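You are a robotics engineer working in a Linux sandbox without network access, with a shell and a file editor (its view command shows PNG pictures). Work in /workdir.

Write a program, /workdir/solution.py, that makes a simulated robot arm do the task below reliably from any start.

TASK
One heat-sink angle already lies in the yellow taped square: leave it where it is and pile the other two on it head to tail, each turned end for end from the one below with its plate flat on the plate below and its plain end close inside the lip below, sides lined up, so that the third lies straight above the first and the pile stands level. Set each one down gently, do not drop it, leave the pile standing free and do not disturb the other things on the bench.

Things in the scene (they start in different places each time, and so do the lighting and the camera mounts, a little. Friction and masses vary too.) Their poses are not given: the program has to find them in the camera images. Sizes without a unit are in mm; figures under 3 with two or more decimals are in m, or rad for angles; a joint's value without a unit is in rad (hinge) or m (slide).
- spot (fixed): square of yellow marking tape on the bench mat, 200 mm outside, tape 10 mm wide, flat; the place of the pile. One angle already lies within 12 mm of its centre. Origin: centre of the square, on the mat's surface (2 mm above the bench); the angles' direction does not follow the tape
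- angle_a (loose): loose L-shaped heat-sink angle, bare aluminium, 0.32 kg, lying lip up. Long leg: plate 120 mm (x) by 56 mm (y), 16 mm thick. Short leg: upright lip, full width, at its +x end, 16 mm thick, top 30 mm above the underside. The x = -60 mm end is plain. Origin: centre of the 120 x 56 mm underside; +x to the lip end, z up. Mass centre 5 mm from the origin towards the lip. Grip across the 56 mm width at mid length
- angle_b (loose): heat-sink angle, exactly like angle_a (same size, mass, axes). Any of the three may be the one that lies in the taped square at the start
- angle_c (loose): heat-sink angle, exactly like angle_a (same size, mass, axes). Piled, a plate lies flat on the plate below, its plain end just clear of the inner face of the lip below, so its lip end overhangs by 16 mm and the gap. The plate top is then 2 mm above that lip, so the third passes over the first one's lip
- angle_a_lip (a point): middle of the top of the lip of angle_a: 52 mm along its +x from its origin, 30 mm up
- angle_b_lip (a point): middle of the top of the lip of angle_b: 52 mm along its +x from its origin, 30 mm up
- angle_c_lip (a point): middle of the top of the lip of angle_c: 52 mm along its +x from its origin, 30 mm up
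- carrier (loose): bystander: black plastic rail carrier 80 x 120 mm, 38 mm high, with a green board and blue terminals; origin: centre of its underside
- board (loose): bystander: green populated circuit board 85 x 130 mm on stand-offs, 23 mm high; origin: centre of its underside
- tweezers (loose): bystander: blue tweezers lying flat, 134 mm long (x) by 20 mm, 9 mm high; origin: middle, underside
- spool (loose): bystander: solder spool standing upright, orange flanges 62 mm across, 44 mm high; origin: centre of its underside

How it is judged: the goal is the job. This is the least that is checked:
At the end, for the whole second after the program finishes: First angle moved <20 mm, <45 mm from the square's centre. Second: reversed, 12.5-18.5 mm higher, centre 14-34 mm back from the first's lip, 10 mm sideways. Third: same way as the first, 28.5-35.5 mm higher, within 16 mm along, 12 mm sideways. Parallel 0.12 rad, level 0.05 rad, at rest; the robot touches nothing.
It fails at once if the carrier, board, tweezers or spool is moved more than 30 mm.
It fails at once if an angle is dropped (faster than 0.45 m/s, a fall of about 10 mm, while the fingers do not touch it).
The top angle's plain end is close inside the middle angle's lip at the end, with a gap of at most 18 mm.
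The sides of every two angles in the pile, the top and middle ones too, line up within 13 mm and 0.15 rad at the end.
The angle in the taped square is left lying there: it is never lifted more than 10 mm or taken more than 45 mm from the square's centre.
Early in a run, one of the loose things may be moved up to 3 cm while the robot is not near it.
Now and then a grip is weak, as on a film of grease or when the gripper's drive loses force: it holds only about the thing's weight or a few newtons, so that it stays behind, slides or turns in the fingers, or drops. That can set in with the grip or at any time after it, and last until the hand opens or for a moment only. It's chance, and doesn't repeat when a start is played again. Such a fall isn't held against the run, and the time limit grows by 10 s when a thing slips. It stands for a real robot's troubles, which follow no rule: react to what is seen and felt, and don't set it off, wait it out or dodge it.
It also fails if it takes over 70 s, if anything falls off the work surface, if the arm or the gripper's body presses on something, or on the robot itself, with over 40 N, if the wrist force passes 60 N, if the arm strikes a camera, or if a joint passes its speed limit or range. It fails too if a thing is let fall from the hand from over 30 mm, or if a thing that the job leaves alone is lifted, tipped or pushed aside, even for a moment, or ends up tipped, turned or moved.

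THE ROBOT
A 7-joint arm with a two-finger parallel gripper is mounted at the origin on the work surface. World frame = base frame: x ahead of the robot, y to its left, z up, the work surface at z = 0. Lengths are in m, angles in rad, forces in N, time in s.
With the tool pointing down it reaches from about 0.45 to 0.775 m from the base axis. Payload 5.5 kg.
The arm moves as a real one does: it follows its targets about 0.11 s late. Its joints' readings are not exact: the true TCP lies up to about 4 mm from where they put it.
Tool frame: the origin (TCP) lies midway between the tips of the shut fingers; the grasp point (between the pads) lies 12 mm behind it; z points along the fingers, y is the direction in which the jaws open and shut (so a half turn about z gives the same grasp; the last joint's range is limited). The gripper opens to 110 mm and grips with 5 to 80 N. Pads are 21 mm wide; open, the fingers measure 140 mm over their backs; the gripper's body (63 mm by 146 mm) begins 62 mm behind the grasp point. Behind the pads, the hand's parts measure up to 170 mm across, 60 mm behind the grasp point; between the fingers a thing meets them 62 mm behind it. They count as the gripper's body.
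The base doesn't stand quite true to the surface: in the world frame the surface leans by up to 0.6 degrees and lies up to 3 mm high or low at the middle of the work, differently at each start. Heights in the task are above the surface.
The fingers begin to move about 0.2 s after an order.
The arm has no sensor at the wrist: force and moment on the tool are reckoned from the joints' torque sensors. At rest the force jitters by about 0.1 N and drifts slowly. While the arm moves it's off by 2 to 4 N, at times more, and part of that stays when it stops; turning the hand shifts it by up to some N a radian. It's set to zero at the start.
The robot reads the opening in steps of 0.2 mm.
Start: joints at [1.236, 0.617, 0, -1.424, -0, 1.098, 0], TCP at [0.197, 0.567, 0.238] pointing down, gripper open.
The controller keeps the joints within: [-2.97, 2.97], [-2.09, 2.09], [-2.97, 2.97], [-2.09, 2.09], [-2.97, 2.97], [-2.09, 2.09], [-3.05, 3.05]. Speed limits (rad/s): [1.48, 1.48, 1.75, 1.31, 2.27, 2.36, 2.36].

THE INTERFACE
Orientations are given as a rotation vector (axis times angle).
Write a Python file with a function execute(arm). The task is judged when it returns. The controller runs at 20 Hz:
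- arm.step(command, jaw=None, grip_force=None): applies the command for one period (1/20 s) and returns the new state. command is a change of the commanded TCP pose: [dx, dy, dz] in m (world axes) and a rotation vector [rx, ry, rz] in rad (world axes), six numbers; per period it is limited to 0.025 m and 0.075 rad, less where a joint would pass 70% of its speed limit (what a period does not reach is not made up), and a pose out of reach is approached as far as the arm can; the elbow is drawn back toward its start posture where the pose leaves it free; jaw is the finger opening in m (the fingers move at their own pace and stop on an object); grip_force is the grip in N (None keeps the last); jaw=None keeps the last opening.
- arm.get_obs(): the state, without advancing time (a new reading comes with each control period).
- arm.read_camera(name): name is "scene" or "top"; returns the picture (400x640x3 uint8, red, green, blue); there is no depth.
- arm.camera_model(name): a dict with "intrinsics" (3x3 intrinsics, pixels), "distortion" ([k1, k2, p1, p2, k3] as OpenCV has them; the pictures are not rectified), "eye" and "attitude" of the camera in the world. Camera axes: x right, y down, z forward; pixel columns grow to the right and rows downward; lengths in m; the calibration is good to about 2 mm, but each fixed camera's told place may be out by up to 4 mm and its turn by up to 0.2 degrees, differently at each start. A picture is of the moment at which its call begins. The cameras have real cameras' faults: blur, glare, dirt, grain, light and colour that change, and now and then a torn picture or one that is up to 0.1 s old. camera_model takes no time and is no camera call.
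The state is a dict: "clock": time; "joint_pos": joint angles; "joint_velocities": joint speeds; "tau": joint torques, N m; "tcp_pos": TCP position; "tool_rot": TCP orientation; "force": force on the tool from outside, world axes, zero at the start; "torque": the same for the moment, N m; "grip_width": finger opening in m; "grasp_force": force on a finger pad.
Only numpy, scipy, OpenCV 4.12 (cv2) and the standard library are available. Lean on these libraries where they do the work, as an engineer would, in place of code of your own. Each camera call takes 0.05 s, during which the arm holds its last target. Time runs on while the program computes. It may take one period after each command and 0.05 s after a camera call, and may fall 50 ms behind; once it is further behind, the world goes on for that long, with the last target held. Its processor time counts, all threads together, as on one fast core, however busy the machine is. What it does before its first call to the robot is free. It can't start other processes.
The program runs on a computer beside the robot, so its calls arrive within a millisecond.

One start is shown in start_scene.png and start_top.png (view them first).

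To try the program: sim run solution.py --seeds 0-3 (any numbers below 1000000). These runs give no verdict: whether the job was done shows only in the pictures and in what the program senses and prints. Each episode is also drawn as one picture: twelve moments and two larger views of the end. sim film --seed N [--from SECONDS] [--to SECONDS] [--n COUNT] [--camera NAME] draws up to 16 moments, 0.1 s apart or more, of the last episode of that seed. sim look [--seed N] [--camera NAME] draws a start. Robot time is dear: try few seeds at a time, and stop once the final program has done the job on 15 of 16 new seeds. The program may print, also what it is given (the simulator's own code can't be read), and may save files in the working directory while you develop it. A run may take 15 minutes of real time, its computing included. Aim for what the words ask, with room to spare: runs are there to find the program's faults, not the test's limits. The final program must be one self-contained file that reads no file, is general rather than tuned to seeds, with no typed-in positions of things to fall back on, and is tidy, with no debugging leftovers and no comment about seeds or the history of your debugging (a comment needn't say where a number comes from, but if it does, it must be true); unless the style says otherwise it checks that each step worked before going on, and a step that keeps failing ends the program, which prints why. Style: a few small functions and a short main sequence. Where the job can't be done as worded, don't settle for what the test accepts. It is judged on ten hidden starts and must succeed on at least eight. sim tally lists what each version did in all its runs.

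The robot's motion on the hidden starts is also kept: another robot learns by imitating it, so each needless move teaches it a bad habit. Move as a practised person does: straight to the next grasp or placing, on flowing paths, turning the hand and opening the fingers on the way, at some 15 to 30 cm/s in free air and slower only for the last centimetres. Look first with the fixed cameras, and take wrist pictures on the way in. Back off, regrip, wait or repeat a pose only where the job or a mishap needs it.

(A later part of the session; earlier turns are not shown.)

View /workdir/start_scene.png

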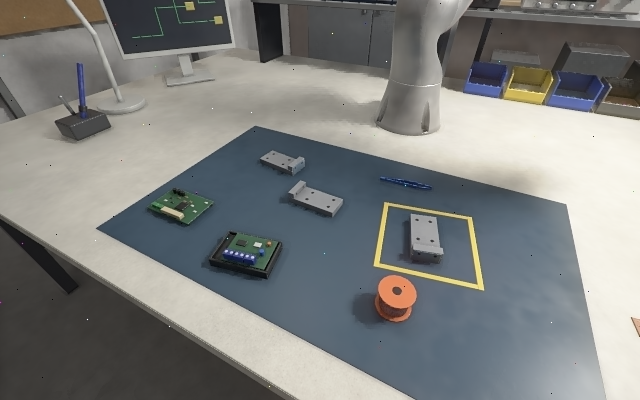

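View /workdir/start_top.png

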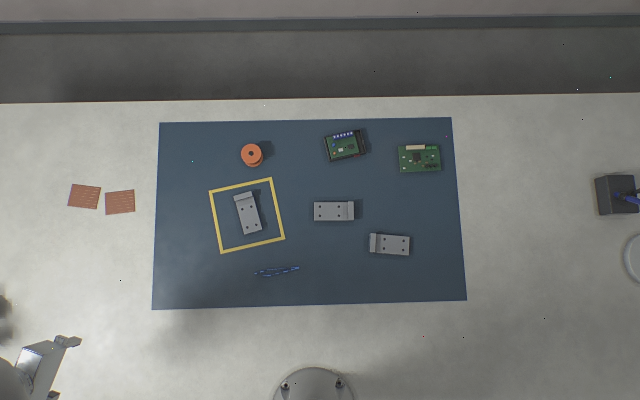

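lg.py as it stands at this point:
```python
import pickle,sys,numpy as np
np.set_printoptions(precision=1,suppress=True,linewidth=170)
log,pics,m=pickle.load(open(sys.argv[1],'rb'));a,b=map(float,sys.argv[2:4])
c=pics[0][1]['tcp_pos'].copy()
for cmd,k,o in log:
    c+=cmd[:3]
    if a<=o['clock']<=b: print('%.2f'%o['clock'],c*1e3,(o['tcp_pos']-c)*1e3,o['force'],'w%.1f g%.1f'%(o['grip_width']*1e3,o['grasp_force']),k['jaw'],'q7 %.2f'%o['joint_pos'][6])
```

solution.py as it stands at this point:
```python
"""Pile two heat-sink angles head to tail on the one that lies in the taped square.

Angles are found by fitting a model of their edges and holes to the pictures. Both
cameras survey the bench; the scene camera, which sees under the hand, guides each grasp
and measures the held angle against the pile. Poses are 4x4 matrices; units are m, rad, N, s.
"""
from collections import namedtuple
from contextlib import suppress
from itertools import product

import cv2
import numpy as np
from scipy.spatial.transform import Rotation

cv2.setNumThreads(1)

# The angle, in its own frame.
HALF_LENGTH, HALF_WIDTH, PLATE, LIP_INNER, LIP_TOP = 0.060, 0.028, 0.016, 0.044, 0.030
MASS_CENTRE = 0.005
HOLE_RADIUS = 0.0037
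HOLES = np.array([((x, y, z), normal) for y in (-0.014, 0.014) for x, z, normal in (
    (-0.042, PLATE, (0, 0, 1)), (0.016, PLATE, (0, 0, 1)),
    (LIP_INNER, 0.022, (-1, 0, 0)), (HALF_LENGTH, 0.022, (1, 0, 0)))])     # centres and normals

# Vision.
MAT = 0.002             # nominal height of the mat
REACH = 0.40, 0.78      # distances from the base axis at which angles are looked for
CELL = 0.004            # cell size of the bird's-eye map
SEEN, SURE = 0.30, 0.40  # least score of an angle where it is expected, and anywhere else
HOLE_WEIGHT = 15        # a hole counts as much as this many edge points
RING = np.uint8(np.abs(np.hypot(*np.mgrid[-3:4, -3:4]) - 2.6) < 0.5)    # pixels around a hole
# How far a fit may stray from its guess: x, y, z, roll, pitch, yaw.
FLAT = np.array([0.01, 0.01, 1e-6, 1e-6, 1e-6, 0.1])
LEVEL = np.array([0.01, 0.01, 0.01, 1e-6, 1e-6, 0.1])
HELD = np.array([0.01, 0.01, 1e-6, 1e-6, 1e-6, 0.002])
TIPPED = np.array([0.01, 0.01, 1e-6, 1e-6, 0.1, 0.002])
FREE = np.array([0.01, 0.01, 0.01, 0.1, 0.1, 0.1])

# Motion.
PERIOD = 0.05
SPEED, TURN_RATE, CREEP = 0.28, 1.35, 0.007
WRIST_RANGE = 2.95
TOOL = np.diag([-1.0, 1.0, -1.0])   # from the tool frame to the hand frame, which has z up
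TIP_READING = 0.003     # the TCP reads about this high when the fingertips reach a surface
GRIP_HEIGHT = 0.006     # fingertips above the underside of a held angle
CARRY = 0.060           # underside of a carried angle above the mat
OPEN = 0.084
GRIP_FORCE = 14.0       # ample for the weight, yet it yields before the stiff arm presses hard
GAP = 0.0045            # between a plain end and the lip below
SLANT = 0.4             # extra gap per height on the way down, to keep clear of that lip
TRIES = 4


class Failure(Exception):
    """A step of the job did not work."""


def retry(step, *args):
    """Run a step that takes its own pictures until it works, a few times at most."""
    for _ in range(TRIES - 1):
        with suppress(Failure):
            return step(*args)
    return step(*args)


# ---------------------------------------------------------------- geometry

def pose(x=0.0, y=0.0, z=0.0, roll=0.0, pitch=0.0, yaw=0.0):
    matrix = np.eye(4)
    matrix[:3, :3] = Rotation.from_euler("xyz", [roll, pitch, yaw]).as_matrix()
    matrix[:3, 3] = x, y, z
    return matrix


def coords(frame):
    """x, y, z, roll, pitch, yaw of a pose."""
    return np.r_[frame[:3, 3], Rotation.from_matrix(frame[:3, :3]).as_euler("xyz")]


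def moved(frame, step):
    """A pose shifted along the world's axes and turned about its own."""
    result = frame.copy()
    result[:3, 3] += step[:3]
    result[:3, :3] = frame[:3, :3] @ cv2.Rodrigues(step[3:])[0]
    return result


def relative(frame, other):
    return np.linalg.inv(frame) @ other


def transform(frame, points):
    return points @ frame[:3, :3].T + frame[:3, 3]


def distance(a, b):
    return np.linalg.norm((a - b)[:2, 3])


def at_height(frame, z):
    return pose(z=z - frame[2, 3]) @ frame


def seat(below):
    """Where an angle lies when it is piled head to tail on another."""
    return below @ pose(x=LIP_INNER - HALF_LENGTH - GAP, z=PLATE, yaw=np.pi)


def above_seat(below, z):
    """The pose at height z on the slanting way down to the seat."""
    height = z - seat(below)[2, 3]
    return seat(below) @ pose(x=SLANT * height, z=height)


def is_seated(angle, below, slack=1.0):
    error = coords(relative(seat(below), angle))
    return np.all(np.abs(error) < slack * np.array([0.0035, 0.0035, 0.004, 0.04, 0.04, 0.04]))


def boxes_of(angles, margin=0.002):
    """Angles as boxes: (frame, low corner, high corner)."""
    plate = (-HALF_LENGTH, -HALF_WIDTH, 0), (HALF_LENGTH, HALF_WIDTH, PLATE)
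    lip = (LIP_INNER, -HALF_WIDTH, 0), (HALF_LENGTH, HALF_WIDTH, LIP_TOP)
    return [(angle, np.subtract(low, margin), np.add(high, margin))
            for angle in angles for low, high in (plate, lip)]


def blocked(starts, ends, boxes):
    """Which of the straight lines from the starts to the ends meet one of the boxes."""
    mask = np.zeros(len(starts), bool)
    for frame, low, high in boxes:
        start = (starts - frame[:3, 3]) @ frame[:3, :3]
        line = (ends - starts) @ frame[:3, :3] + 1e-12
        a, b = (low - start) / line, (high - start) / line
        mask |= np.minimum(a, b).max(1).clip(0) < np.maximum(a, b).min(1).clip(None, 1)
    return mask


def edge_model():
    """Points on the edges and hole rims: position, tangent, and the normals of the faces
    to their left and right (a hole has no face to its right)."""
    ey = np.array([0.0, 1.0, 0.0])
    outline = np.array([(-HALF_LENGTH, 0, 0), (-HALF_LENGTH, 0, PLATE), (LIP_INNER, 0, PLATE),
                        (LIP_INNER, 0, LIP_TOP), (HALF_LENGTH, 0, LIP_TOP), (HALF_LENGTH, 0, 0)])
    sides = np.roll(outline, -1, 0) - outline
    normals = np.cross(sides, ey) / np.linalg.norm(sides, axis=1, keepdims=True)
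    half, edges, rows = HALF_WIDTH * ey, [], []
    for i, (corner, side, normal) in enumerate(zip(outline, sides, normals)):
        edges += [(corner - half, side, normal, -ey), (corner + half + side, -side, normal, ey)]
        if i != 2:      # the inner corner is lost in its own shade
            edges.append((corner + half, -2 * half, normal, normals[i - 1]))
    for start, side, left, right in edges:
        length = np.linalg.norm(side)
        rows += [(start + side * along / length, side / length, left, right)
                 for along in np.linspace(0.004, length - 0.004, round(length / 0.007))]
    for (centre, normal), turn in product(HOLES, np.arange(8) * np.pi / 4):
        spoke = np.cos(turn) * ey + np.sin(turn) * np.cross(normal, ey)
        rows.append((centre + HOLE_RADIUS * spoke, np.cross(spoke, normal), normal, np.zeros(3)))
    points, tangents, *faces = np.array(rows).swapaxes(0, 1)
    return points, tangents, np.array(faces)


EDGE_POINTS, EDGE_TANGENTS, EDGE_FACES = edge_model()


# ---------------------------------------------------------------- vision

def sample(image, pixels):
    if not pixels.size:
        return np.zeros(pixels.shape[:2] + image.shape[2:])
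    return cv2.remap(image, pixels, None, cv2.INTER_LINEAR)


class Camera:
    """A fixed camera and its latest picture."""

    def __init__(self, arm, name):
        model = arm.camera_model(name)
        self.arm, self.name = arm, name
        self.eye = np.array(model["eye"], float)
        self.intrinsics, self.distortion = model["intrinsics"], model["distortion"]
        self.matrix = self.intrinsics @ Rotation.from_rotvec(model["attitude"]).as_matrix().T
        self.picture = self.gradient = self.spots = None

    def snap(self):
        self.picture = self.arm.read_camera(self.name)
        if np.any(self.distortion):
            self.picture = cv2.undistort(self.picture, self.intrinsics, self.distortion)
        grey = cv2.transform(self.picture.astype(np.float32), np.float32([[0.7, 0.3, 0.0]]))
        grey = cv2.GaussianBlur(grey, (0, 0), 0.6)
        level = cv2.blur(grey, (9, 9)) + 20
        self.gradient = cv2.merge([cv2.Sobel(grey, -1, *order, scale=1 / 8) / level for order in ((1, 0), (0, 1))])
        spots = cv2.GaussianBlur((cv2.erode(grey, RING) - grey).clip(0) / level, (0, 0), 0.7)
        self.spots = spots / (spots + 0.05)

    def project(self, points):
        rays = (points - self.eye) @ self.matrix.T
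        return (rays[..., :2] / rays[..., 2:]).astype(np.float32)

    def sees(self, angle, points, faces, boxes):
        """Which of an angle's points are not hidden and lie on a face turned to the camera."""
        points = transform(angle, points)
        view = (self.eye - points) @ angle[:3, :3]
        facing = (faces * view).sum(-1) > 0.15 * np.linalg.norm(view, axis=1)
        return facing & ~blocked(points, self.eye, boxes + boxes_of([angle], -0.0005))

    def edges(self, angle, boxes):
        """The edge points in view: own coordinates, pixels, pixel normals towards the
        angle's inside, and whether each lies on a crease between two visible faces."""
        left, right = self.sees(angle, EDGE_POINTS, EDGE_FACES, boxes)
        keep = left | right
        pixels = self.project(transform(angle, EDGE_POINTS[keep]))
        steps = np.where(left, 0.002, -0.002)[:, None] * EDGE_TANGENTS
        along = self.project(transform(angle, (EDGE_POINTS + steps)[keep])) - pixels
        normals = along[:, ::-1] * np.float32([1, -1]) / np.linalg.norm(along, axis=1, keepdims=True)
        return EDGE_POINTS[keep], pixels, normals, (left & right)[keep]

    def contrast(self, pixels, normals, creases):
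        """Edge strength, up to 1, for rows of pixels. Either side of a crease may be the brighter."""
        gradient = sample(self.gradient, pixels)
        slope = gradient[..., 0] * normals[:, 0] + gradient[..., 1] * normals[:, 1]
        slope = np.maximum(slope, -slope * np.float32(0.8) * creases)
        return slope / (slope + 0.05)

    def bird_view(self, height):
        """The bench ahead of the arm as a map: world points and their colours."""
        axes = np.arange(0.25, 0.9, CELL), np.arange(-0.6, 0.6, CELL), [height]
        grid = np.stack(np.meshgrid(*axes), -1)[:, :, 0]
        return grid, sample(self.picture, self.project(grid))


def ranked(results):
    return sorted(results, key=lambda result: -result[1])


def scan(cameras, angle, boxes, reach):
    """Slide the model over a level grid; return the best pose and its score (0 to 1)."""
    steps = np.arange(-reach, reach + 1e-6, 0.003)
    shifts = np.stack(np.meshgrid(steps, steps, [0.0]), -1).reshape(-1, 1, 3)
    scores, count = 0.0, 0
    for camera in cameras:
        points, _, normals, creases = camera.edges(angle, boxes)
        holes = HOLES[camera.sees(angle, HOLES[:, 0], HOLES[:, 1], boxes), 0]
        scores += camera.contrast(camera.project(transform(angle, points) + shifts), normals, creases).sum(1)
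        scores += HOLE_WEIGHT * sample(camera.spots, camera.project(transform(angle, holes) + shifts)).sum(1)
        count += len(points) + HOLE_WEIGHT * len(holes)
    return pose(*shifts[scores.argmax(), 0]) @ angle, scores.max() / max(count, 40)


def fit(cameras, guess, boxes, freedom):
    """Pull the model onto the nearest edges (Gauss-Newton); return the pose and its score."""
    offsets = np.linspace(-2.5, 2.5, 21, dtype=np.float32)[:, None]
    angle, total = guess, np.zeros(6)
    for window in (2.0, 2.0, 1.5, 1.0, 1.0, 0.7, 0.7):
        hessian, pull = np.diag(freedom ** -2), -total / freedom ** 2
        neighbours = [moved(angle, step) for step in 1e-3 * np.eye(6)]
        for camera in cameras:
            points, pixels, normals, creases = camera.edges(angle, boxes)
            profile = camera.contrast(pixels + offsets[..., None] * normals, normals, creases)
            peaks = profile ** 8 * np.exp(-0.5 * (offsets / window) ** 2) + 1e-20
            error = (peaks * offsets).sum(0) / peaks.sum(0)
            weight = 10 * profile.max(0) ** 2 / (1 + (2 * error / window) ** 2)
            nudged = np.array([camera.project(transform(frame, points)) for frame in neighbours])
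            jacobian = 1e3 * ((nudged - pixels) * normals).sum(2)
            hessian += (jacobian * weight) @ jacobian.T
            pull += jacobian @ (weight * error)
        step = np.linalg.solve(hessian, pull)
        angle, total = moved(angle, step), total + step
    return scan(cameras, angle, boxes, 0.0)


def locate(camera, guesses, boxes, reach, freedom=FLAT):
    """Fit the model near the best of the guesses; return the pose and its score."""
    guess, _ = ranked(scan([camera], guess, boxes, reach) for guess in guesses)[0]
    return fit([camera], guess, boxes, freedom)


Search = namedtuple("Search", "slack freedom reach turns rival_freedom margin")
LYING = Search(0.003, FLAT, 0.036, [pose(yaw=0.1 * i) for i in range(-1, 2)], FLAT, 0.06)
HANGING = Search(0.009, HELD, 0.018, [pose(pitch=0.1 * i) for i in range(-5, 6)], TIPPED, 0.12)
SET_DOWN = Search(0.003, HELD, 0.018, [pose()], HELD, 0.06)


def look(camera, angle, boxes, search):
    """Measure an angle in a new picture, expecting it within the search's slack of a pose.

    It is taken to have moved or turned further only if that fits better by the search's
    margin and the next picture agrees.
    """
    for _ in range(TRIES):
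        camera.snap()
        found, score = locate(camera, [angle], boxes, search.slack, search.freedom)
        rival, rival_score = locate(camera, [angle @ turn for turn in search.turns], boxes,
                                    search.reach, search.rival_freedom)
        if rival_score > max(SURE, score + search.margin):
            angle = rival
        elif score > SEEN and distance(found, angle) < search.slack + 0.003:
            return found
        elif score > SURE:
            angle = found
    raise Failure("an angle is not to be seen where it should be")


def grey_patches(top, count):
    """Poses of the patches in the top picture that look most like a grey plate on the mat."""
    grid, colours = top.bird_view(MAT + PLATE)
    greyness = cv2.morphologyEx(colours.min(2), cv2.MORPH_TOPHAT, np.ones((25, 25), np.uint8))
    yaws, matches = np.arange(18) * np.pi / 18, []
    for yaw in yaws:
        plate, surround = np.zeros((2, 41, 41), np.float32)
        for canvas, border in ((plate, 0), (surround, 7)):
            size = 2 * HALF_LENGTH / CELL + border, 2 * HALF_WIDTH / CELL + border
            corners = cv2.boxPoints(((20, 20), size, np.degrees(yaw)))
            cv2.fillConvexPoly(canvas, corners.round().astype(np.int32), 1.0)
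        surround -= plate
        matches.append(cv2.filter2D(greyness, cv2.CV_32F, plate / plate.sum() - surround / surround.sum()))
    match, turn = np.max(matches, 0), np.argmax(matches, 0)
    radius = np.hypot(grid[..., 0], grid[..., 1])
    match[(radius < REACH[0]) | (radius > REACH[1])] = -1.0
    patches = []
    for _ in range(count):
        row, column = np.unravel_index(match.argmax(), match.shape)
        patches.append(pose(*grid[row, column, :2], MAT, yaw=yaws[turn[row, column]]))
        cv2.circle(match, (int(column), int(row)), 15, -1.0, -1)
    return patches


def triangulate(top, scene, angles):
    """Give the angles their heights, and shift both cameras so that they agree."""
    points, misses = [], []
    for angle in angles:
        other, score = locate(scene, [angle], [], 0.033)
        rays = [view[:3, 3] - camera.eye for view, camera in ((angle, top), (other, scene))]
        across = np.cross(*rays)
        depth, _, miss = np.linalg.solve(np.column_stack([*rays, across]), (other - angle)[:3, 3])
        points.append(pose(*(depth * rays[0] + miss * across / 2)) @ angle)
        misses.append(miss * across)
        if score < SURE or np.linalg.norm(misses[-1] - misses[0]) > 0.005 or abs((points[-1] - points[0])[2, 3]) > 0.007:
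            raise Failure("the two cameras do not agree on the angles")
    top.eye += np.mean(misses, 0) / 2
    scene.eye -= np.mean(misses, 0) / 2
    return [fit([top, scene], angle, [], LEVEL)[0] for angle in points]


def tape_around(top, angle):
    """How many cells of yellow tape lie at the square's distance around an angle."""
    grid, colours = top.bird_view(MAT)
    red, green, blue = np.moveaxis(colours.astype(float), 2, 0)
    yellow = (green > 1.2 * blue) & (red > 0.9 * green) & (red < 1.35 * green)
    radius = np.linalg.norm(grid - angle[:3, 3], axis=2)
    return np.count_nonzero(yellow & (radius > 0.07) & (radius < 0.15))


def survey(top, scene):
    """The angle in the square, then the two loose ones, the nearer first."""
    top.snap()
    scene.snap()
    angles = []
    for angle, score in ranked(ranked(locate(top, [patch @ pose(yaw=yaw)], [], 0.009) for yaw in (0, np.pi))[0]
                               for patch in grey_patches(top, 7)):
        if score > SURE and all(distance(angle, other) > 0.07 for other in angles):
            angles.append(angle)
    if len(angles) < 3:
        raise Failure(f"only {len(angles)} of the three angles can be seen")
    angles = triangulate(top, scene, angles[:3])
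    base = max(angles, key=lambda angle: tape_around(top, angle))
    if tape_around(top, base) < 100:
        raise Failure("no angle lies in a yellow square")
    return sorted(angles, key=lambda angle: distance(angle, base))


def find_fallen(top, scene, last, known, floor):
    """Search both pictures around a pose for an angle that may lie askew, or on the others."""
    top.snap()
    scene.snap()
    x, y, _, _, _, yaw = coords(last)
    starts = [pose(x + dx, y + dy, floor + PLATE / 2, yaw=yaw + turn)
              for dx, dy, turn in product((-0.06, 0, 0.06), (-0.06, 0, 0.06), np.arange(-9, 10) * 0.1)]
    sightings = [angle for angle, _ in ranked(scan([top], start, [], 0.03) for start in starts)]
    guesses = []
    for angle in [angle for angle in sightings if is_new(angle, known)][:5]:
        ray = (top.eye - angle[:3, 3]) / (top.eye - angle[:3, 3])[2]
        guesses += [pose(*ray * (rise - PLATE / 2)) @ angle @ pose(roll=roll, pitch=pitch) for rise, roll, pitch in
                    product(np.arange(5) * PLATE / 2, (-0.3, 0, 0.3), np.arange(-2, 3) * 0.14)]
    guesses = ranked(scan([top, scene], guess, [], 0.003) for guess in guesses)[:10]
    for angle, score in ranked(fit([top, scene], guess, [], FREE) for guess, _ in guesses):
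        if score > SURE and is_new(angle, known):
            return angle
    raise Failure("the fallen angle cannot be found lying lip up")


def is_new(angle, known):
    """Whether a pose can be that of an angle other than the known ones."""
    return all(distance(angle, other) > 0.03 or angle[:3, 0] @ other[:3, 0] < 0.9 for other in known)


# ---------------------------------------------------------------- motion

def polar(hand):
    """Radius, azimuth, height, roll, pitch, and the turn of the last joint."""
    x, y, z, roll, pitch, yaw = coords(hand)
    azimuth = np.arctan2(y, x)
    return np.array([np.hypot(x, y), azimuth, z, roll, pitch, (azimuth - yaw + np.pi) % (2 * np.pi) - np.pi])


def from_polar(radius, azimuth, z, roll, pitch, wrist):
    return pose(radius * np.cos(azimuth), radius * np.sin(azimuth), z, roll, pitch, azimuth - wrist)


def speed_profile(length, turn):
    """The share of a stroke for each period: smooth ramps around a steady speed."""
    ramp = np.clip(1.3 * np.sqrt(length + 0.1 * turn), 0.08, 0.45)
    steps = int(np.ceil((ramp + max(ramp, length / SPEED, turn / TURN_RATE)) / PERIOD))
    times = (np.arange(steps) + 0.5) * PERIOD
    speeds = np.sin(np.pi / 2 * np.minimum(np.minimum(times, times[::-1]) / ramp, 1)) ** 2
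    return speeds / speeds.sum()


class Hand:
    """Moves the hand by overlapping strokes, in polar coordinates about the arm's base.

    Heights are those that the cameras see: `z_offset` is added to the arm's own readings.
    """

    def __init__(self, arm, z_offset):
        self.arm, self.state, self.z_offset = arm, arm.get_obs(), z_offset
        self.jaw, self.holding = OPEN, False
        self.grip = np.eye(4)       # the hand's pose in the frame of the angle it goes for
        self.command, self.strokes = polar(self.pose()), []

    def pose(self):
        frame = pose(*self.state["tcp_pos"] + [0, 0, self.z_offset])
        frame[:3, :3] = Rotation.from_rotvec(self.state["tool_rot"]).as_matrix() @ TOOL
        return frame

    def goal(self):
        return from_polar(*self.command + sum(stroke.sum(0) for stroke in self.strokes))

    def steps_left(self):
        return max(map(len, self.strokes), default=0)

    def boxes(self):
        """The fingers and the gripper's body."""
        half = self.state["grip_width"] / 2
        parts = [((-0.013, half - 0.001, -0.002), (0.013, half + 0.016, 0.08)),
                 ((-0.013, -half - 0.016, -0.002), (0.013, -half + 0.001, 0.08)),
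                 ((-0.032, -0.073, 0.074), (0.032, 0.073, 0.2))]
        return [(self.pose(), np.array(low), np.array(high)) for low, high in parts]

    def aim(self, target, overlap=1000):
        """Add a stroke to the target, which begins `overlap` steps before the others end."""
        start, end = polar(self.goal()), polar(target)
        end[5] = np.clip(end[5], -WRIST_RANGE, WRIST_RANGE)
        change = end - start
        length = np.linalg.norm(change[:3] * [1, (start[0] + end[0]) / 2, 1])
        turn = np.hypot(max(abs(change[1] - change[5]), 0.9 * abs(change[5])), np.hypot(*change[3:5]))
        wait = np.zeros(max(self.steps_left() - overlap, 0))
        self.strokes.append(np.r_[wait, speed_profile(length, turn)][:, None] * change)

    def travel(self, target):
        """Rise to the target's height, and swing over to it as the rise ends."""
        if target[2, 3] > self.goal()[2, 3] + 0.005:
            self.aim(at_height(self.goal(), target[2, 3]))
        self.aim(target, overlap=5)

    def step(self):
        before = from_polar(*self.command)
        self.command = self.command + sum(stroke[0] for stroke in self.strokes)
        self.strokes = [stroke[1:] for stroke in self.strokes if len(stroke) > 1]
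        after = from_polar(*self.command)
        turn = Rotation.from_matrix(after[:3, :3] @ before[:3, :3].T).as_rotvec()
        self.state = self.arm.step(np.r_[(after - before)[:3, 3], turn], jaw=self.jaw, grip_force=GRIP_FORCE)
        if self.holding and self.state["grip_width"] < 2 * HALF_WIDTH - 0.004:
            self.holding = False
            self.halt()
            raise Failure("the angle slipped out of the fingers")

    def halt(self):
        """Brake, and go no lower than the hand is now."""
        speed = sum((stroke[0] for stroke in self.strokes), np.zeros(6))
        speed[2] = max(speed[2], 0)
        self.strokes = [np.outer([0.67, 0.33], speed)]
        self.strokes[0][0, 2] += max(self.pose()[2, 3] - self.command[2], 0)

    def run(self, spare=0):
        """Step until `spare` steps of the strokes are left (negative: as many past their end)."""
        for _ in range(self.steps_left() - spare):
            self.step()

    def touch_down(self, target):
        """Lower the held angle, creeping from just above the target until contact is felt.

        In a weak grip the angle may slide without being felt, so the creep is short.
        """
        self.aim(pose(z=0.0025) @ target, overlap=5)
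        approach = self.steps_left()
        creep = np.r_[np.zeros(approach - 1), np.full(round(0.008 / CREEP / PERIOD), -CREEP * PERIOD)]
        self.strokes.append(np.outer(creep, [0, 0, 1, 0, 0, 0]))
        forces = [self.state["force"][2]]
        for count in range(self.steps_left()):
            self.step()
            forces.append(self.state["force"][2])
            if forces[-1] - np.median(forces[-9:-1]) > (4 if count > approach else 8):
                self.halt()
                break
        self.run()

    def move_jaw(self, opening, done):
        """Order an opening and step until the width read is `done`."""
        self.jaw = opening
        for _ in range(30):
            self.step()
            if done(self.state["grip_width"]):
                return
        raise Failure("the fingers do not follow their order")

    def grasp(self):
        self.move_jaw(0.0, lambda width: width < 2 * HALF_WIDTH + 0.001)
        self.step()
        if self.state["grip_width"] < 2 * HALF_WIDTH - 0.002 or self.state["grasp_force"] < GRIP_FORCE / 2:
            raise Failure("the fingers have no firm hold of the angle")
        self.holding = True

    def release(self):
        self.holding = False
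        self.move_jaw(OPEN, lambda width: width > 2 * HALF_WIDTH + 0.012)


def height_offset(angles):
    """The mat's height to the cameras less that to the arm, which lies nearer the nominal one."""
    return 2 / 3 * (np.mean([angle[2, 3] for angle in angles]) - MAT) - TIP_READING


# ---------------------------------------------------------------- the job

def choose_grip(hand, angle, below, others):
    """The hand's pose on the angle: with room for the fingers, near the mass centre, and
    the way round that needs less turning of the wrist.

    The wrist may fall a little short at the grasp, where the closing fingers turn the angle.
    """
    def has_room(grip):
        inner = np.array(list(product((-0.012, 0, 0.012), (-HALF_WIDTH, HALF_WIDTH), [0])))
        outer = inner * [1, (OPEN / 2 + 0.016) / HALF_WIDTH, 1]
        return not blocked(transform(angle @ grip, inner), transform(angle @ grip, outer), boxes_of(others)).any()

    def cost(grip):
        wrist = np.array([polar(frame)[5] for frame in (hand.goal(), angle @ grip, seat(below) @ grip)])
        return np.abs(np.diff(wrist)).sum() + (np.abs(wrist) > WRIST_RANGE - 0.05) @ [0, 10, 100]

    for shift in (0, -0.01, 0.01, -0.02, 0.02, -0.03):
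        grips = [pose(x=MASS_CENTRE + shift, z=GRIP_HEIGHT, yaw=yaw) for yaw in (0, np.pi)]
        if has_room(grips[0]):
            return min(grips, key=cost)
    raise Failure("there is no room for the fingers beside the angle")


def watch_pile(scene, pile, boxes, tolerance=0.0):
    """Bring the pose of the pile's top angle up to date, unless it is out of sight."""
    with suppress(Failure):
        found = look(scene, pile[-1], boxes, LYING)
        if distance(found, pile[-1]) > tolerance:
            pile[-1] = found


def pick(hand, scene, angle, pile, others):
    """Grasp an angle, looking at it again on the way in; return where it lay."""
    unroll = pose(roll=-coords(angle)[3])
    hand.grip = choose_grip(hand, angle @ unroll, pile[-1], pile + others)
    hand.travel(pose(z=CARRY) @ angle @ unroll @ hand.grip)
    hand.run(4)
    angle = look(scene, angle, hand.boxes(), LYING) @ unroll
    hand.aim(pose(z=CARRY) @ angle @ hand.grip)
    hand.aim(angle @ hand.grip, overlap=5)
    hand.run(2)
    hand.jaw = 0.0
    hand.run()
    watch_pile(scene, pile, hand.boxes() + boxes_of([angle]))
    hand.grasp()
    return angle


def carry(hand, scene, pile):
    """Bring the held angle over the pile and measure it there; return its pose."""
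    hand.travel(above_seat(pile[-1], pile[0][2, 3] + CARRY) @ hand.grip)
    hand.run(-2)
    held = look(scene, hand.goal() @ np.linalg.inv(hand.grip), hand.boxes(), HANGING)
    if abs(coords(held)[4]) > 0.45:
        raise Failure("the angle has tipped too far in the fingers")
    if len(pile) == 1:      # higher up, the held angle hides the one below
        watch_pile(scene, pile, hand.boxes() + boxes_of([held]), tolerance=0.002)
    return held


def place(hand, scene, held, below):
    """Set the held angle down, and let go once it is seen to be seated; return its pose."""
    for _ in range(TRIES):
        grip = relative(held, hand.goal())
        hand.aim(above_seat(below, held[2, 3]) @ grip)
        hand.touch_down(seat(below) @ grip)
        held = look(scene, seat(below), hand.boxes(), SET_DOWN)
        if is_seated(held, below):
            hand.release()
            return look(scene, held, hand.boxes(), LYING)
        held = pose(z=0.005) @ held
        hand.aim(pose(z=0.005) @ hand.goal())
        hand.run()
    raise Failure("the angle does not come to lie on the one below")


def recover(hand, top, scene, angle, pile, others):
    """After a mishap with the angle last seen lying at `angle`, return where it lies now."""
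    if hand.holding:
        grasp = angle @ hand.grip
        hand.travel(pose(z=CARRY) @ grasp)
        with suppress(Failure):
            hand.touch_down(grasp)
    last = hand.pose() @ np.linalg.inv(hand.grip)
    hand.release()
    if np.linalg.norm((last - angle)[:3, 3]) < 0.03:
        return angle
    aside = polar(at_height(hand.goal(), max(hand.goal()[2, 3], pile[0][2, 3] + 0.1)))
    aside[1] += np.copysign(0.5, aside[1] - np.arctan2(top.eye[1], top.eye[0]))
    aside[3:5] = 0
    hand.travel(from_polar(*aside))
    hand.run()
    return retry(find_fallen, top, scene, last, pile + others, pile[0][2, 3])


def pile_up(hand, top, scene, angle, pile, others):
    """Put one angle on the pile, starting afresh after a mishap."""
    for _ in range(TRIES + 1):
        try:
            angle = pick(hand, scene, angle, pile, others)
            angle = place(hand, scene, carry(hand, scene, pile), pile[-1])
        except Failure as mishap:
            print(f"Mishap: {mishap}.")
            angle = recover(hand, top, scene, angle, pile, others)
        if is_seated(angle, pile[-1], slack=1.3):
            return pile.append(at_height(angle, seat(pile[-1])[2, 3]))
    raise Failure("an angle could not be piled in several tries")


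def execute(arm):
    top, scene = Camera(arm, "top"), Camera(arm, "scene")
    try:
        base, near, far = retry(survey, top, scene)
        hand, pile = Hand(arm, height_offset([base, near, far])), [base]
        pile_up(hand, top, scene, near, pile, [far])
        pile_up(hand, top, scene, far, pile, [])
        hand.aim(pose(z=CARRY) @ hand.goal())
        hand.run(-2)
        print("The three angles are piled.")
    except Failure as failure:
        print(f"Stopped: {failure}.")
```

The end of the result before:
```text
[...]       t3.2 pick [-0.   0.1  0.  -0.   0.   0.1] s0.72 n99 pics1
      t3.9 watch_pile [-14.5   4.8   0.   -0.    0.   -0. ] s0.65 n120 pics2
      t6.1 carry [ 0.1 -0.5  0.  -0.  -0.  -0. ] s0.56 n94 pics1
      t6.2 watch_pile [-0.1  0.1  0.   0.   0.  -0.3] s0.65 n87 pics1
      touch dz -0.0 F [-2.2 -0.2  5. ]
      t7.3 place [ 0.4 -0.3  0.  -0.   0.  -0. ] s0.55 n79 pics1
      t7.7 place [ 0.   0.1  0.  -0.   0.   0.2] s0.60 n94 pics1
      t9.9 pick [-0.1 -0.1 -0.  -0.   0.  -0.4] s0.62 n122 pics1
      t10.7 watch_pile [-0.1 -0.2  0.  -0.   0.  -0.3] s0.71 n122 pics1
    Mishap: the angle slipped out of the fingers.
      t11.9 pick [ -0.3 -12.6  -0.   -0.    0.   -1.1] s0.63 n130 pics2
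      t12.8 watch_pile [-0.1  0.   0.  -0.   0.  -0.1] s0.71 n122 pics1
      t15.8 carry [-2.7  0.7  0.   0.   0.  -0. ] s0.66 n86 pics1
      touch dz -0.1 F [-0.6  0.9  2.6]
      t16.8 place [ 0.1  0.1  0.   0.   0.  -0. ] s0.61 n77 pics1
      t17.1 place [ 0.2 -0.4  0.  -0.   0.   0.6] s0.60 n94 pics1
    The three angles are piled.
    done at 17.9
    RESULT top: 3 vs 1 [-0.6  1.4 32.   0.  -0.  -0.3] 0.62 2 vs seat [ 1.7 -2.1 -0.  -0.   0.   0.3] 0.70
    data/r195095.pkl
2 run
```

```bash
cd /workdir; python3 lg.py data/r195095.pkl 10.6 12.3; sim film --seed 14 --from 10.7 --to 12.2 --n 16 --camera scene
```

```text
10.60 [ 517.9 -261.1   10.6] [-0.1  0.   5.5] [ 0.3  1.1 -1.6] w84.1 g0.0 0.0 q7 1.21
10.65 [ 517.9 -261.1   10.5] [-0.2  0.1  2.5] [ 0.2  1.9 -1. ] w84.1 g0.0 0.0 q7 1.21
10.75 [ 517.9 -261.1   10.5] [-0.1  0.   0.3] [-0.1  1.5 -0.1] w84.1 g0.0 0.0 q7 1.22
10.80 [ 517.9 -261.1   10.5] [-0.1  0.   0.1] [-0.4  1.9 -0.1] w74.9 g0.0 0.0 q7 1.22
10.85 [ 517.9 -261.1   10.5] [ 0. -0.  0.] [2.4 0.9 1.9] w58.1 g0.0 0.0 q7 1.22
10.90 [ 517.9 -261.1   10.5] [-0.  0.  0.] [-0.8  2.9  2.9] w55.9 g14.0 0.0 q7 1.23
10.95 [ 517.9 -261.1   10.5] [-0.   0.   0.1] [-0.7  2.8  3.5] w55.9 g14.0 0.0 q7 1.23
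11.00 [ 517.9 -261.1   10.6] [ 0.  -0.  -0.1] [-0.6  2.7  3.2] w55.9 g14.0 0.0 q7 1.23
11.05 [ 517.9 -261.1   11.8] [ 0.   0.  -1.2] [ 0.6  2.3 -2.7] w55.9 g14.0 0.0 q7 1.24
11.10 [ 517.9 -261.1   14.8] [-0.1  0.  -3.7] [ 0.5  1.4 -2.1] w55.9 g7.8 0.0 q7 1.24
11.15 [ 517.9 -261.1   20. ] [-0.1  0.1 -7.3] [-0.5  1.1 -3.1] w55.9 g7.0 0.0 q7 1.24
11.20 [ 517.9 -261.1   27.2] [ -0.1   0.1 -11.2] [ 0.6  1.1 -3.9] w55.9 g6.9 0.0 q7 1.25
11.25 [ 517.9 -261.1   35.8] [ -0.1   0.1 -14.6] [ 6.5 -2.  -3.9] w52.3 g2.9 0.0 q7 1.25
11.30 [ 517.9 -261.1   44.8] [ -0.1   0.  -16.6] [ 0.2  0.1 -2.8] w19.0 g0.0 0.0 q7 1.26
11.35 [ 517.9 -261.1   50.6] [ -0.1   0.  -14.3] [ 0.4  1.2 -1.2] w6.7 g0.0 0.084 q7 1.26
11.40 [ 517.9 -261.1   53.4] [ 0.1 -0.  -9.8] [1.  1.6 0.9] w2.3 g0.0 0.084 q7 1.26
11.45 [ 517.9 -261.1   53.4] [ 0.2 -0.1 -4.4] [0.2 0.6 1.2] w0.8 g0.0 0.084 q7 1.27
11.50 [ 517.9 -261.1   53.4] [ 0.3 -0.1 -1.6] [0.3 1.2 1.2] w0.5 g0.0 0.084 q7 1.27
11.55 [ 517.9 -261.1   53.4] [ 0.2 -0.1 -0.5] [-0.1  0.3  0.1] w9.6 g0.0 0.084 q7 1.27
11.60 [ 517.9 -261.1   53.4] [ 0.1 -0.  -0.2] [ 0.7  0.9 -0.6] w26.4 g0.0 0.084 q7 1.28
11.65 [ 517.9 -261.1   53.4] [ 0.1 -0.  -0. ] [ 0.7  0.9 -1.1] w46.1 g0.0 0.084 q7 1.28
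11.70 [ 517.9 -261.1   53.4] [ 0. -0. -0.] [ 0.9  0.9 -1.2] w66.4 g0.0 0.084 q7 1.28
11.75 [ 517.9 -261.1   53.4] [ 0. -0. -0.] [ 0.7  0.8 -1.3] w77.8 g0.0 0.084 q7 1.28
11.80 [ 517.9 -261.1   53.7] [-0.  -0.  -0.2] [ 0.7  0.7 -1.4] w81.9 g0.0 0.084 q7 1.29
11.85 [ 517.9 -261.1   55.6] [-0.  0. -2.] [ 0.9  0.9 -2.5] w83.3 g0.0 0.084 q7 1.29
11.90 [ 517.9 -261.1   59.6] [-0.1  0.  -5.1] [ 0.6  1.  -2.9] w83.8 g0.0 0.084 q7 1.29
12.05 [ 517.7 -261.1   64.3] [ 0.2 -0.1 -5. ] [ 0.6  1.4 -3.3] w84.1 g0.0 0.084 q7 1.30
12.10 [ 516.3 -260.6   68.3] [ 1.4 -0.5 -7. ] [ 0.8  1.9 -3.1] w84.1 g0.0 0.084 q7 1.30
12.15 [ 513.5 -259.6   70.1] [ 3.5 -1.2 -5.6] [ 1.   1.4 -0.9] w84.1 g0.0 0.084 q7 1.30
12.20 [ 510.3 -258.5   69.2] [ 5.2 -1.8 -1.7] [ 1.1  0.5 -0.3] w84.1 g0.0 0.084 q7 1.30
12.25 [ 507.5 -257.5   66.1] [ 5.7 -2.   2.6] [1.3 1.1 0.8] w84.1 g0.0 0.084 q7 1.31
12.30 [ 506.1 -257.    60.9] [ 4.5 -1.6  6.9] [0.8 0.4 2. ] w84.1 g0.0 0.084 q7 1.31
picture: /workdir/pics/part_0_14.png
```

View /workdir/pics/part_0_14.png

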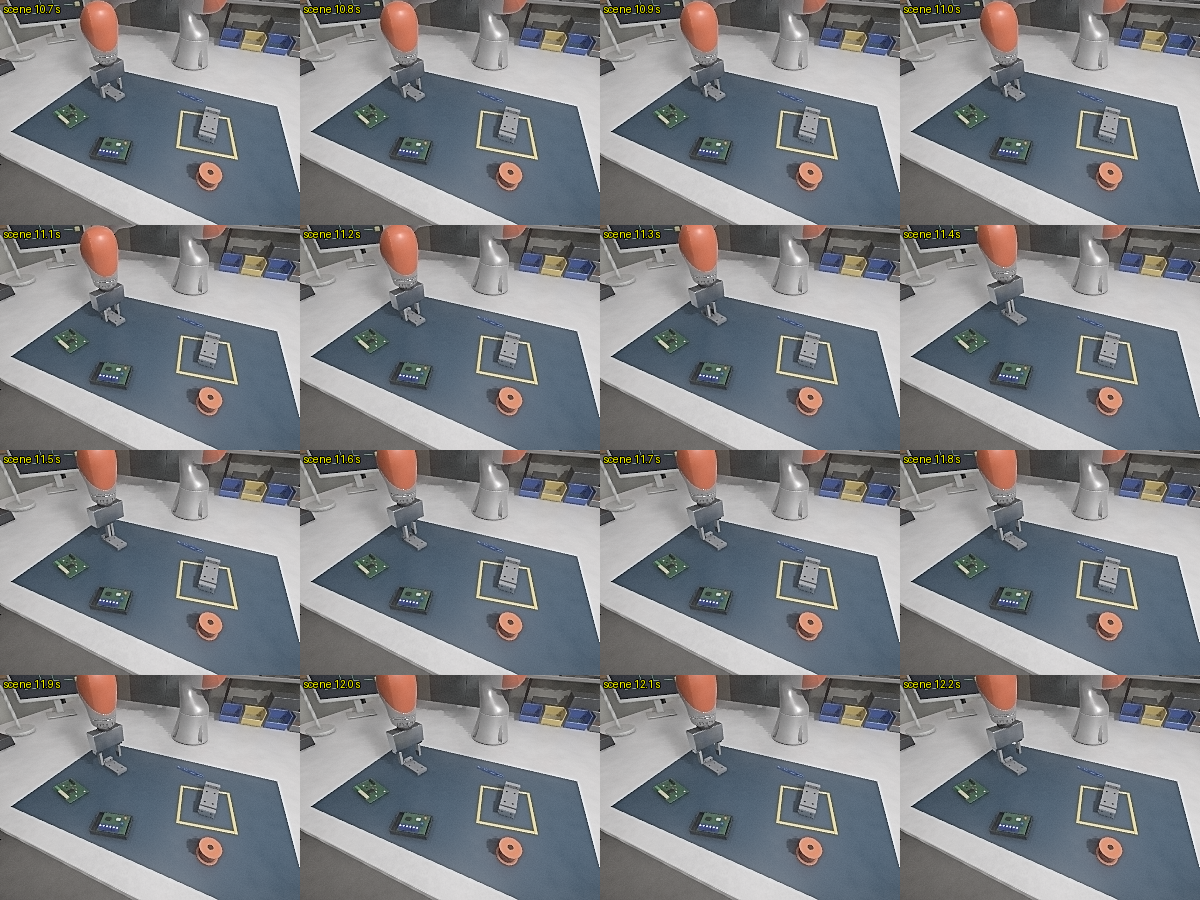

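```bash
cd /workdir; python3 - <<'E'
s=open('solution.py').read()
def sub(a,b):
    global s
    assert a in s,a
    s=s.replace(a,b)
sub('''    hand.release()
    if np.linalg.norm((last - angle)[:3, 3]) < 0.03:
        return angle
''','''    left_behind = hand.jaw < OPEN and distance(last, angle) < 0.015
    hand.release()
    if left_behind:
        return angle
''')
open('solution.py','w').write(s)
E
cat > inj.py <<'E'

_step=_Rec.step
def _istep(s,c,**k):
    if not hasattr(s,'plan'):
        s.plan=PLAN; s.n=0; s.fired=False
    h=_G.get('hand')
    if h and h.holding and not s.fired and len(_G['pile'])==s.plan[0] and np.linalg.norm((h.pose()-seat(_G['pile'][-1]))[:3,3])<s.plan[1]:
        s.fired=True; s.n=3; print('INJECT',s.plan,'t%.1f'%h.state['clock'])
    if s.n: s.n-=1; k['jaw']=.062
    return _step(s,c,**k)
_Rec.step=_istep
E
run(){ (cat solution.py dbg.py rec.py inj.py; echo "PLAN=($2,$3)") > dinj.py; sim run dinj.py --seeds $1 | grep -v drawn; }; run 20 1 0.2;  run 21 1 0.11; run 22 2 0.08
```

```text
seed 20: ran (25.67 s, 0.67 s of it while the program computed)
  peaks (forces smoothed over 0.04 s; joint_speed as a share of its limit): {'wrist_N': 14.0, 'joint_speed': 0.31}
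  printed:
      t3.4 pick [-0.   0.1  0.   0.   0.   0.1] s0.70 n95 pics1
      t4.1 watch_pile [ 0.  -0.  -0.   0.   0.  -0.1] s0.68 n141 pics1
    INJECT (1, 0.2) t5.4
    Mishap: the angle slipped out of the fingers.
      t8.6 fallen [539.5  72.8   0.8   1.5   0.7 154.5] floor 0.3 last [534.1 111.   60.3   0.   -0.  164.1] s0.67
      t10.1 pick [-0.1  0.1 -0.  -0.  -0.  -0.1] s0.59 n143 pics1
      t10.8 watch_pile [ 0.  -0.  -0.   0.   0.  -0.1] s0.68 n141 pics1
      t12.5 carry [ 2.2  4.  -0.   0.  -0.  -0. ] s0.54 n92 pics1
      t12.6 watch_pile [-0.2  0.3 -0.   0.   0.  -0.5] s0.66 n112 pics1
      touch dz -0.4 F [ 1.5 -0.6  7.6]
      t13.8 place [ 0.  -0.3 -0.  -0.   0.  -0. ] s0.67 n84 pics1
      t14.1 place [-0.1 -0.1 -0.  -0.   0.  -0.1] s0.66 n96 pics1
      t16.7 pick [ 11.6 -17.2  -0.   -0.   -0.   -0.4] s0.52 n109 pics2
      t17.6 watch_pile [ 0.  -0.  -0.  -0.   0.  -0.2] s0.69 n143 pics1
      t20.8 carry [-4.  -4.6 -0.   0.   0.  -0. ] s0.59 n92 pics1
      touch dz 1.7 F [ 2.1 -0.7  4.6]
      t21.5 place [-1.9  0.9  0.   0.   0.  -0. ] s0.56 n89 pics1
      t21.9 place [ 0.2  0.4  0.   0.   0.  -0.4] s0.56 n96 pics1
    The three angles are piled.
    done at 22.7
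    RESULT top: 3 vs 1 [-1.1  1.5 32.   0.  -0.  -0.2] 0.63 2 vs seat [ 1.4  0.3 -0.  -0.   0.  -1.1] 0.67
    data/r26008.pkl
1 run
seed 21: ran (14.67 s, 2.73 s of it while the program computed)
  peaks (forces smoothed over 0.04 s; joint_speed as a share of its limit): {'wrist_N': 5.33, 'joint_speed': 0.56}
  printed:
      t3.3 pick [-0.2  0.   0.  -0.  -0.   0.1] s0.48 n120 pics1
      t4.0 watch_pile [20.6 -4.7 -0.   0.   0.   0.1] s0.54 n138 pics2
    INJECT (1, 0.11) t5.9
    Mishap: the angle slipped out of the fingers.
      t9.2 fallen [ 580.6  218.8   10.5   -0.7   -0.9 -172.1] floor 10.4 last [ 573.3  206.3   70.4   -0.    -0.  -168.4] s0.52
    Mishap: there is no room for the fingers beside the angle.
    Stopped: the fallen angle cannot be found lying lip up.
    done at 13.4
    data/r4651.pkl
1 run
seed 22: ran (21.19 s, 2.09 s of it while the program computed)
  peaks (forces smoothed over 0.04 s; joint_speed as a share of its limit): {'wrist_N': 11.3, 'joint_speed': 0.45}
  printed:
      t3.2 pick [ 0.3 -0.1  0.   0.   0.  -0.1] s0.62 n102 pics1
      t3.9 watch_pile [ -7.9 -13.7   0.   -0.   -0.   -0. ] s0.54 n133 pics2
      t6.2 carry [-1.4  0.8  0.  -0.   0.  -0. ] s0.51 n75 pics1
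      t6.2 watch_pile [ 0.   0.1  0.  -0.  -0.  -0.2] s0.48 n107 pics1
      touch dz -0.1 F [0.2 1.4 7.3]
      t7.4 place [ 0.3  0.2 -0.   0.   0.  -0. ] s0.56 n74 pics1
      t7.8 place [ 0.  -0.1 -0.   0.  -0.  -0.3] s0.56 n75 pics1
      t10.3 pick [-0.6  0.4  0.  -0.   0.   0.1] s0.45 n134 pics1
      t11.0 watch_pile [-0.2 -0.   0.   0.   0.   0.2] s0.62 n115 pics1
    INJECT (2, 0.08) t14.8
    Mishap: the angle slipped out of the fingers.
    Stopped: the fallen angle cannot be found lying lip up.
    done at 19.9
    data/r298937.pkl
1 run
```

```bash
cd /workdir; cat > fv.py <<'E'
import pickle,sys,cv2,numpy as np
from scipy.spatial.transform import Rotation as Rot
T=[]
for f in sys.argv[1:]:
  log,pics,M=pickle.load(open(f,'rb'))
  i=[k for k,p in enumerate(pics) if p[0]=='top' and p[1]['clock']>2][0]
  for n,o,p in pics[i:i+2]:
    m=M[n];q=m['intrinsics']@Rot.from_rotvec(m['attitude']).as_matrix().T@([.55,.17,.02]-m['eye']);c=q[:2]/q[2]
    T.append(cv2.resize(cv2.getRectSubPix(p,(160,130),tuple(np.round(c)+.5)),None,fx=3,fy=3,interpolation=cv2.INTER_CUBIC))
while len(T)%4:T.append(T[0]*0)
cv2.imwrite('T.png',np.vstack([np.hstack(T[i:i+4]) for i in range(0,len(T),4)])[...,::-1])
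E
mkdir -p falls; cp data/r4651.pkl data/r298937.pkl data/r26008.pkl falls; python3 fv.py falls/*
```

View /workdir/T.png

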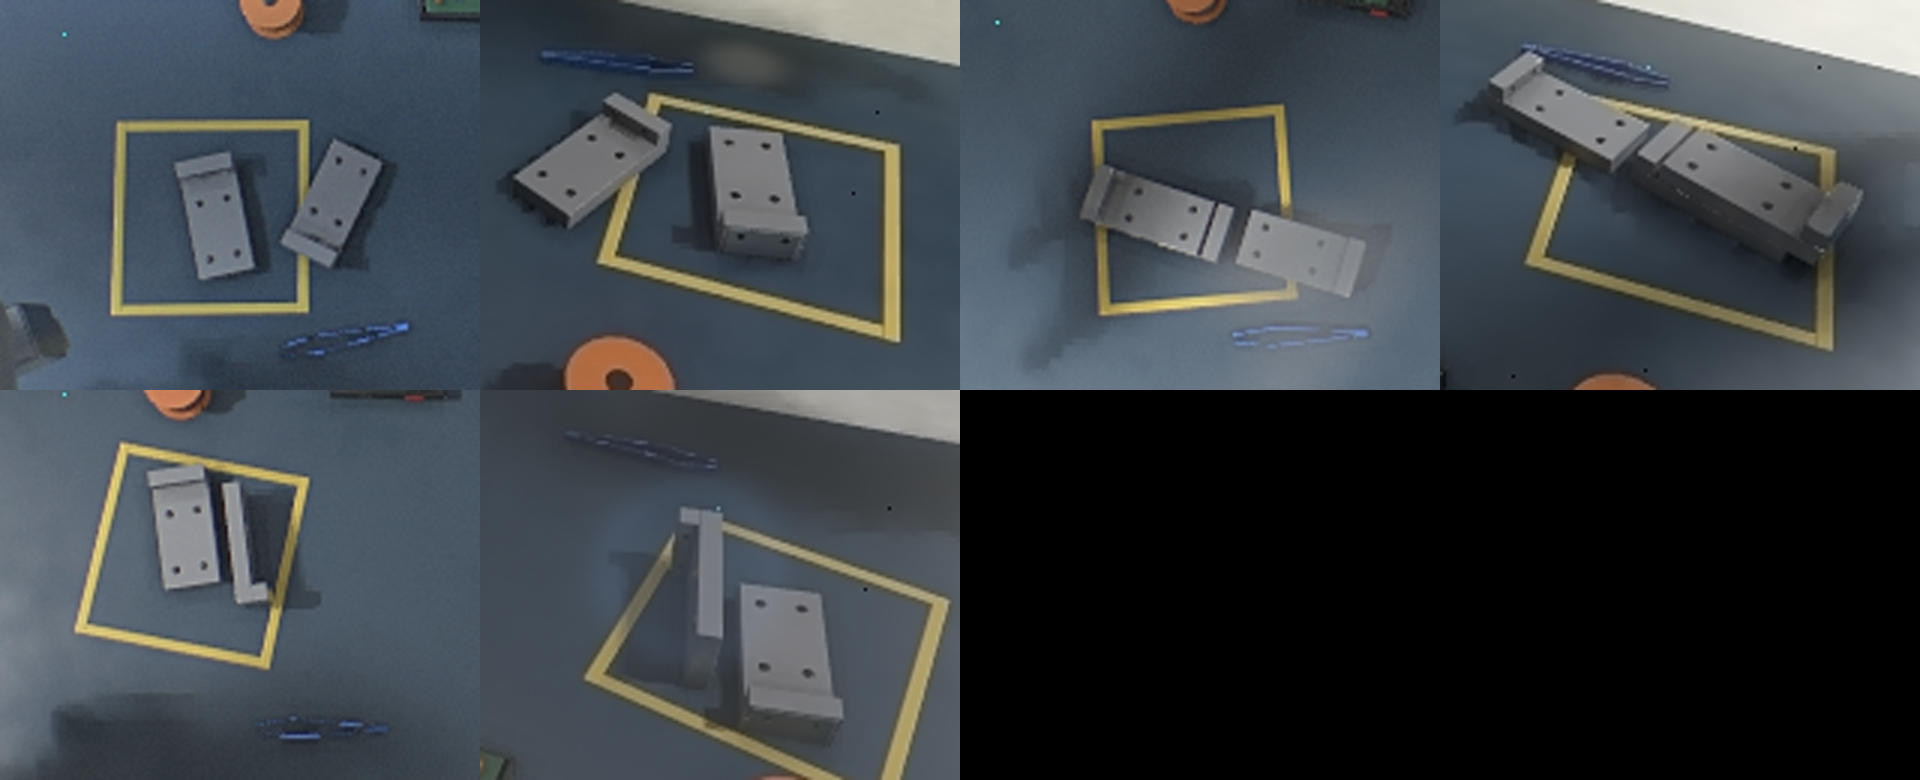

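```bash
cd /workdir; python3 - <<'E'
s=open('solution.py').read()
def rep(a,b,new):
    global s
    i=s.index(a); j=s.index(b,i) if b else len(s); s=s[:i]+new+s[j:]
rep("def find_fallen","# ---------------------------------------------------------------- motion",'''def sightings(top, last, known, floor):
    """Outlines in the top picture, near a pose or anywhere on the mat, other than known ones."""
    x, y, _, _, _, yaw = coords(last)
    starts = [pose(x + dx, y + dy, floor, yaw=yaw + turn)
              for dx, dy, turn in product((-0.06, 0, 0.06), (-0.06, 0, 0.06), np.arange(-7, 8) * 0.12)]
    starts += [at_height(patch, floor) @ pose(yaw=turn) for patch in grey_patches(top, 7) for turn in (0, np.pi)]
    found = []
    for angle, _ in ranked(scan([top], start, [], 0.03) for start in starts):
        if all(distance(angle, other) > 0.02 or angle[:3, 0] @ other[:3, 0] < 0.95 for other in known + found):
            found.append(angle)
    return found[:6]


def find_fallen(top, scene, last, known, floor):
    """Search both pictures for an angle that may lie tilted, or on top of the known ones."""
    top.snap()
    scene.snap()
    guesses = []
    for angle in sightings(top, last, known, floor):
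        ray = (top.eye - angle[:3, 3]) / (top.eye - angle[:3, 3])[2]
        guesses += [pose(*ray * rise) @ angle @ pose(roll=roll, pitch=pitch) for rise, roll, pitch in
                    product(np.arange(6) * PLATE / 2, (-0.3, 0, 0.3), np.arange(-2, 3) * 0.14)]
    guesses = ranked(scan([top, scene], guess, [], 0.003) for guess in guesses if not collides(guess, known))
    for angle, score in ranked(fit([top, scene], guess, [], FREE) for guess, _ in guesses[:10]):
        if score > SURE and not collides(angle, known):
            return angle
    raise Failure("the fallen angle cannot be found lying lip up")


''')
s=s.replace('''def edge_model''','''def collides(angle, others):
    """Whether the core of an angle's plate would lie inside one of the others."""
    starts = np.array([(-0.05, y, PLATE / 2) for y in (-0.02, 0, 0.02)])
    return blocked(transform(angle, starts), transform(angle, starts * [-1, 1, 1]), boxes_of(others, 0)).any()


def edge_model''')
open('solution.py','w').write(s)
E
run(){ (cat solution.py dbg.py rec.py inj.py; echo "PLAN=($2,$3)") > dinj$1.py; sim run dinj$1.py --seeds $1 | grep -v drawn | grep -v watch_pile; }; run 22 2 0.08; run 23 1 0.06; run 24 2 0.045; run 25 1 0.085
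```

```text
seed 22: ran (29.7 s, 0.5 s of it while the program computed)
  peaks (forces smoothed over 0.04 s; joint_speed as a share of its limit): {'wrist_N': 22.97, 'joint_speed': 0.43}
  printed:
      t3.3 pick [ 0.3 -0.1  0.   0.   0.  -0.1] s0.62 n102 pics1
    Mishap: the angle slipped out of the fingers.
      t5.3 pick [ 0.2  3.   0.   0.   0.  -0.2] s0.48 n104 pics1
      t8.3 carry [-0.8 -4.4 -0.  -0.   0.  -0. ] s0.53 n80 pics1
      touch dz 3.1 F [3.4 3.7 4.3]
      t9.1 place [ 0.1  5.4 -0.   0.   0.  -0. ] s0.54 n74 pics1
      touch dz -0.2 F [1.  1.3 9.2]
      t10.2 place [-0.6 -0.3 -0.  -0.   0.  -0. ] s0.53 n73 pics1
      t10.5 place [-0.   0.1  0.   0.   0.  -0.4] s0.54 n75 pics1
      t13.0 pick [-0.6  0.4  0.  -0.   0.   0.1] s0.44 n134 pics1
    INJECT (2, 0.08) t17.5
    Mishap: the angle slipped out of the fingers.
      t20.6 fallen [ 485.8   66.3    0.9   -1.9    0.5 -107.4] floor 0.1 last [ 520.8  184.2   60.1   -0.     0.  -109.9] s0.60
      t22.2 pick [-0.1  0.  -0.   0.  -0.  -0.4] s0.53 n129 pics1
      t24.6 carry [-0.1 -0.1  0.  -0.  -0.  -0. ] s0.47 n90 pics1
      touch dz 0.4 F [-2.2 -0.8  9.7]
      t25.6 place [ 0.1 -0.9  0.  -0.  -0.   0. ] s0.44 n76 pics1
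      t25.9 place [ 0.   0.1  0.  -0.  -0.   0.1] s0.43 n76 pics1
    The three angles are piled.
    done at 26.7
    RESULT top: 3 vs 1 [ 0.1 -0.9 32.  -0.  -0.  -1.2] 0.60 2 vs seat [-0.6 -1.6 -0.   0.   0.   0.6] 0.50
    data/r298937.pkl
1 run
seed 23: ran (26.98 s, 0.58 s of it while the program computed)
  peaks (forces smoothed over 0.04 s; joint_speed as a share of its limit): {'wrist_N': 10.2, 'joint_speed': 0.61}
  printed:
      t3.3 pick [-0.2  0.4  0.  -0.   0.  -0.1] s0.63 n141 pics1
    INJECT (1, 0.06) t6.0
      t6.4 look FAILED
    Mishap: an angle is not to be seen where it should be.
      t9.6 fallen [577.5 295.8  16.8   0.1  13.   83.7] floor 3.9 last [576.7 260.1  63.9  -0.    0.   83.7] s0.62
      t10.9 pick [-0.1  0.1 -0.   0.  -0.  -0. ] s0.56 n131 pics1
      t13.0 carry [-0.3 -0.1  0.   0.  -0.  -0. ] s0.44 n81 pics1
      touch dz -0.0 F [-2.   1.5  4.9]
      t14.2 place [ 0.3  0.6  0.   0.   0.  -0. ] s0.52 n73 pics1
      t14.5 place [ 0.   0.   0.   0.   0.  -0.2] s0.52 n72 pics1
      t17.2 pick [ 0.4  0.2 -0.   0.   0.  -0.6] s0.55 n123 pics1
      t21.6 carry [ 3.9 -0.9 -0.  -0.  -0.   0. ] s0.48 n84 pics1
      touch dz -0.7 F [-11.2  -2.9   4.9]
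      t22.7 place [ 0.3  0.7 -0.  -0.  -0.  -0. ] s0.47 n83 pics1
      t23.1 place [ 0.1  0.  -0.  -0.  -0.  -0.2] s0.47 n83 pics1
    The three angles are piled.
    done at 23.9
    RESULT top: 3 vs 1 [ 0.  -0.3 32.  -0.  -0.  -0.7] 0.59 2 vs seat [ 0.6  1.  -0.   0.   0.  -0.4] 0.43
    data/r107275.pkl
1 run
seed 24: ran (24.83 s, 0.43 s of it while the program computed)
  peaks (forces smoothed over 0.04 s; joint_speed as a share of its limit): {'wrist_N': 12.77, 'joint_speed': 0.33}
  printed:
      t3.3 pick [ 0.1 23.4  0.  -0.   0.   0.1] s0.59 n138 pics2
      t6.2 carry [-0.4 -4.   0.  -0.   0.   0. ] s0.50 n80 pics1
      touch dz -0.1 F [-2.2 -0.5  6.7]
      t7.4 place [ 0.2  0.1  0.  -0.   0.   0. ] s0.56 n75 pics1
      t7.8 place [-0.   0.3  0.  -0.   0.   0.6] s0.54 n76 pics1
      t10.2 pick [ 0.1 -0.4 -0.  -0.   0.  -0.3] s0.55 n128 pics1
    INJECT (2, 0.045) t13.7
      t14.1 carry [ 14.2 -20.6  -0.   -0.   -7.2   0. ] s0.38 n110 pics3
    Mishap: the angle slipped out of the fingers.
      t16.9 fallen [530.4 220.3  33.5   1.   -0.4  73.8] floor 0.7 last [533.9 211.8  60.7  -0.    0.   74.5] s0.60
      t18.2 pick [-0.1  0.1 -0.   0.  -0.   0.1] s0.59 n110 pics1
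      t19.8 carry [ 0.6  3.2  0.   0.  -0.  -0. ] s0.55 n78 pics1
      touch dz 0.7 F [-1.6 -0.4  5.7]
      t20.7 place [-0.4  0.9  0.  -0.  -0.   0. ] s0.52 n76 pics1
      t21.0 place [-0.1  0.1  0.   0.   0.   0.6] s0.54 n76 pics1
    The three angles are piled.
    done at 21.8
    RESULT top: 3 vs 1 [ 1.1 -0.4 32.   0.   0.  -0.7] 0.62 2 vs seat [ 1.   1.9 -0.  -0.   0.  -1.8] 0.60
    data/r132829.pkl
1 run
seed 25: stopped at 12.73 s: the force at the wrist passed 60 N (12.73 s, 0.59 s of it while the program computed)
  peaks (forces smoothed over 0.04 s; joint_speed as a share of its limit): {'wrist_N': 94.84, 'joint_speed': 0.33}
  printed:
      t3.3 pick [0.1 0.  0.  0.  0.  0.1] s0.51 n130 pics1
    INJECT (1, 0.085) t5.8
    Mishap: the angle slipped out of the fingers.
      t8.8 fallen [423.5 111.4   0.1   1.2  -0.4 168.2] floor -0.5 last [ 453.5  171.8   59.5   -0.    -0.  -179.1] s0.69
      t10.1 pick [ 0.  -0.1  0.   0.   0.  -0.2] s0.63 n143 pics1
    Mishap: the angle slipped out of the fingers.
      t12.0 pick [-0.6  6.7  0.   0.   0.   1.8] s0.62 n143 pics2
    data/r337898.pkl
1 run
```

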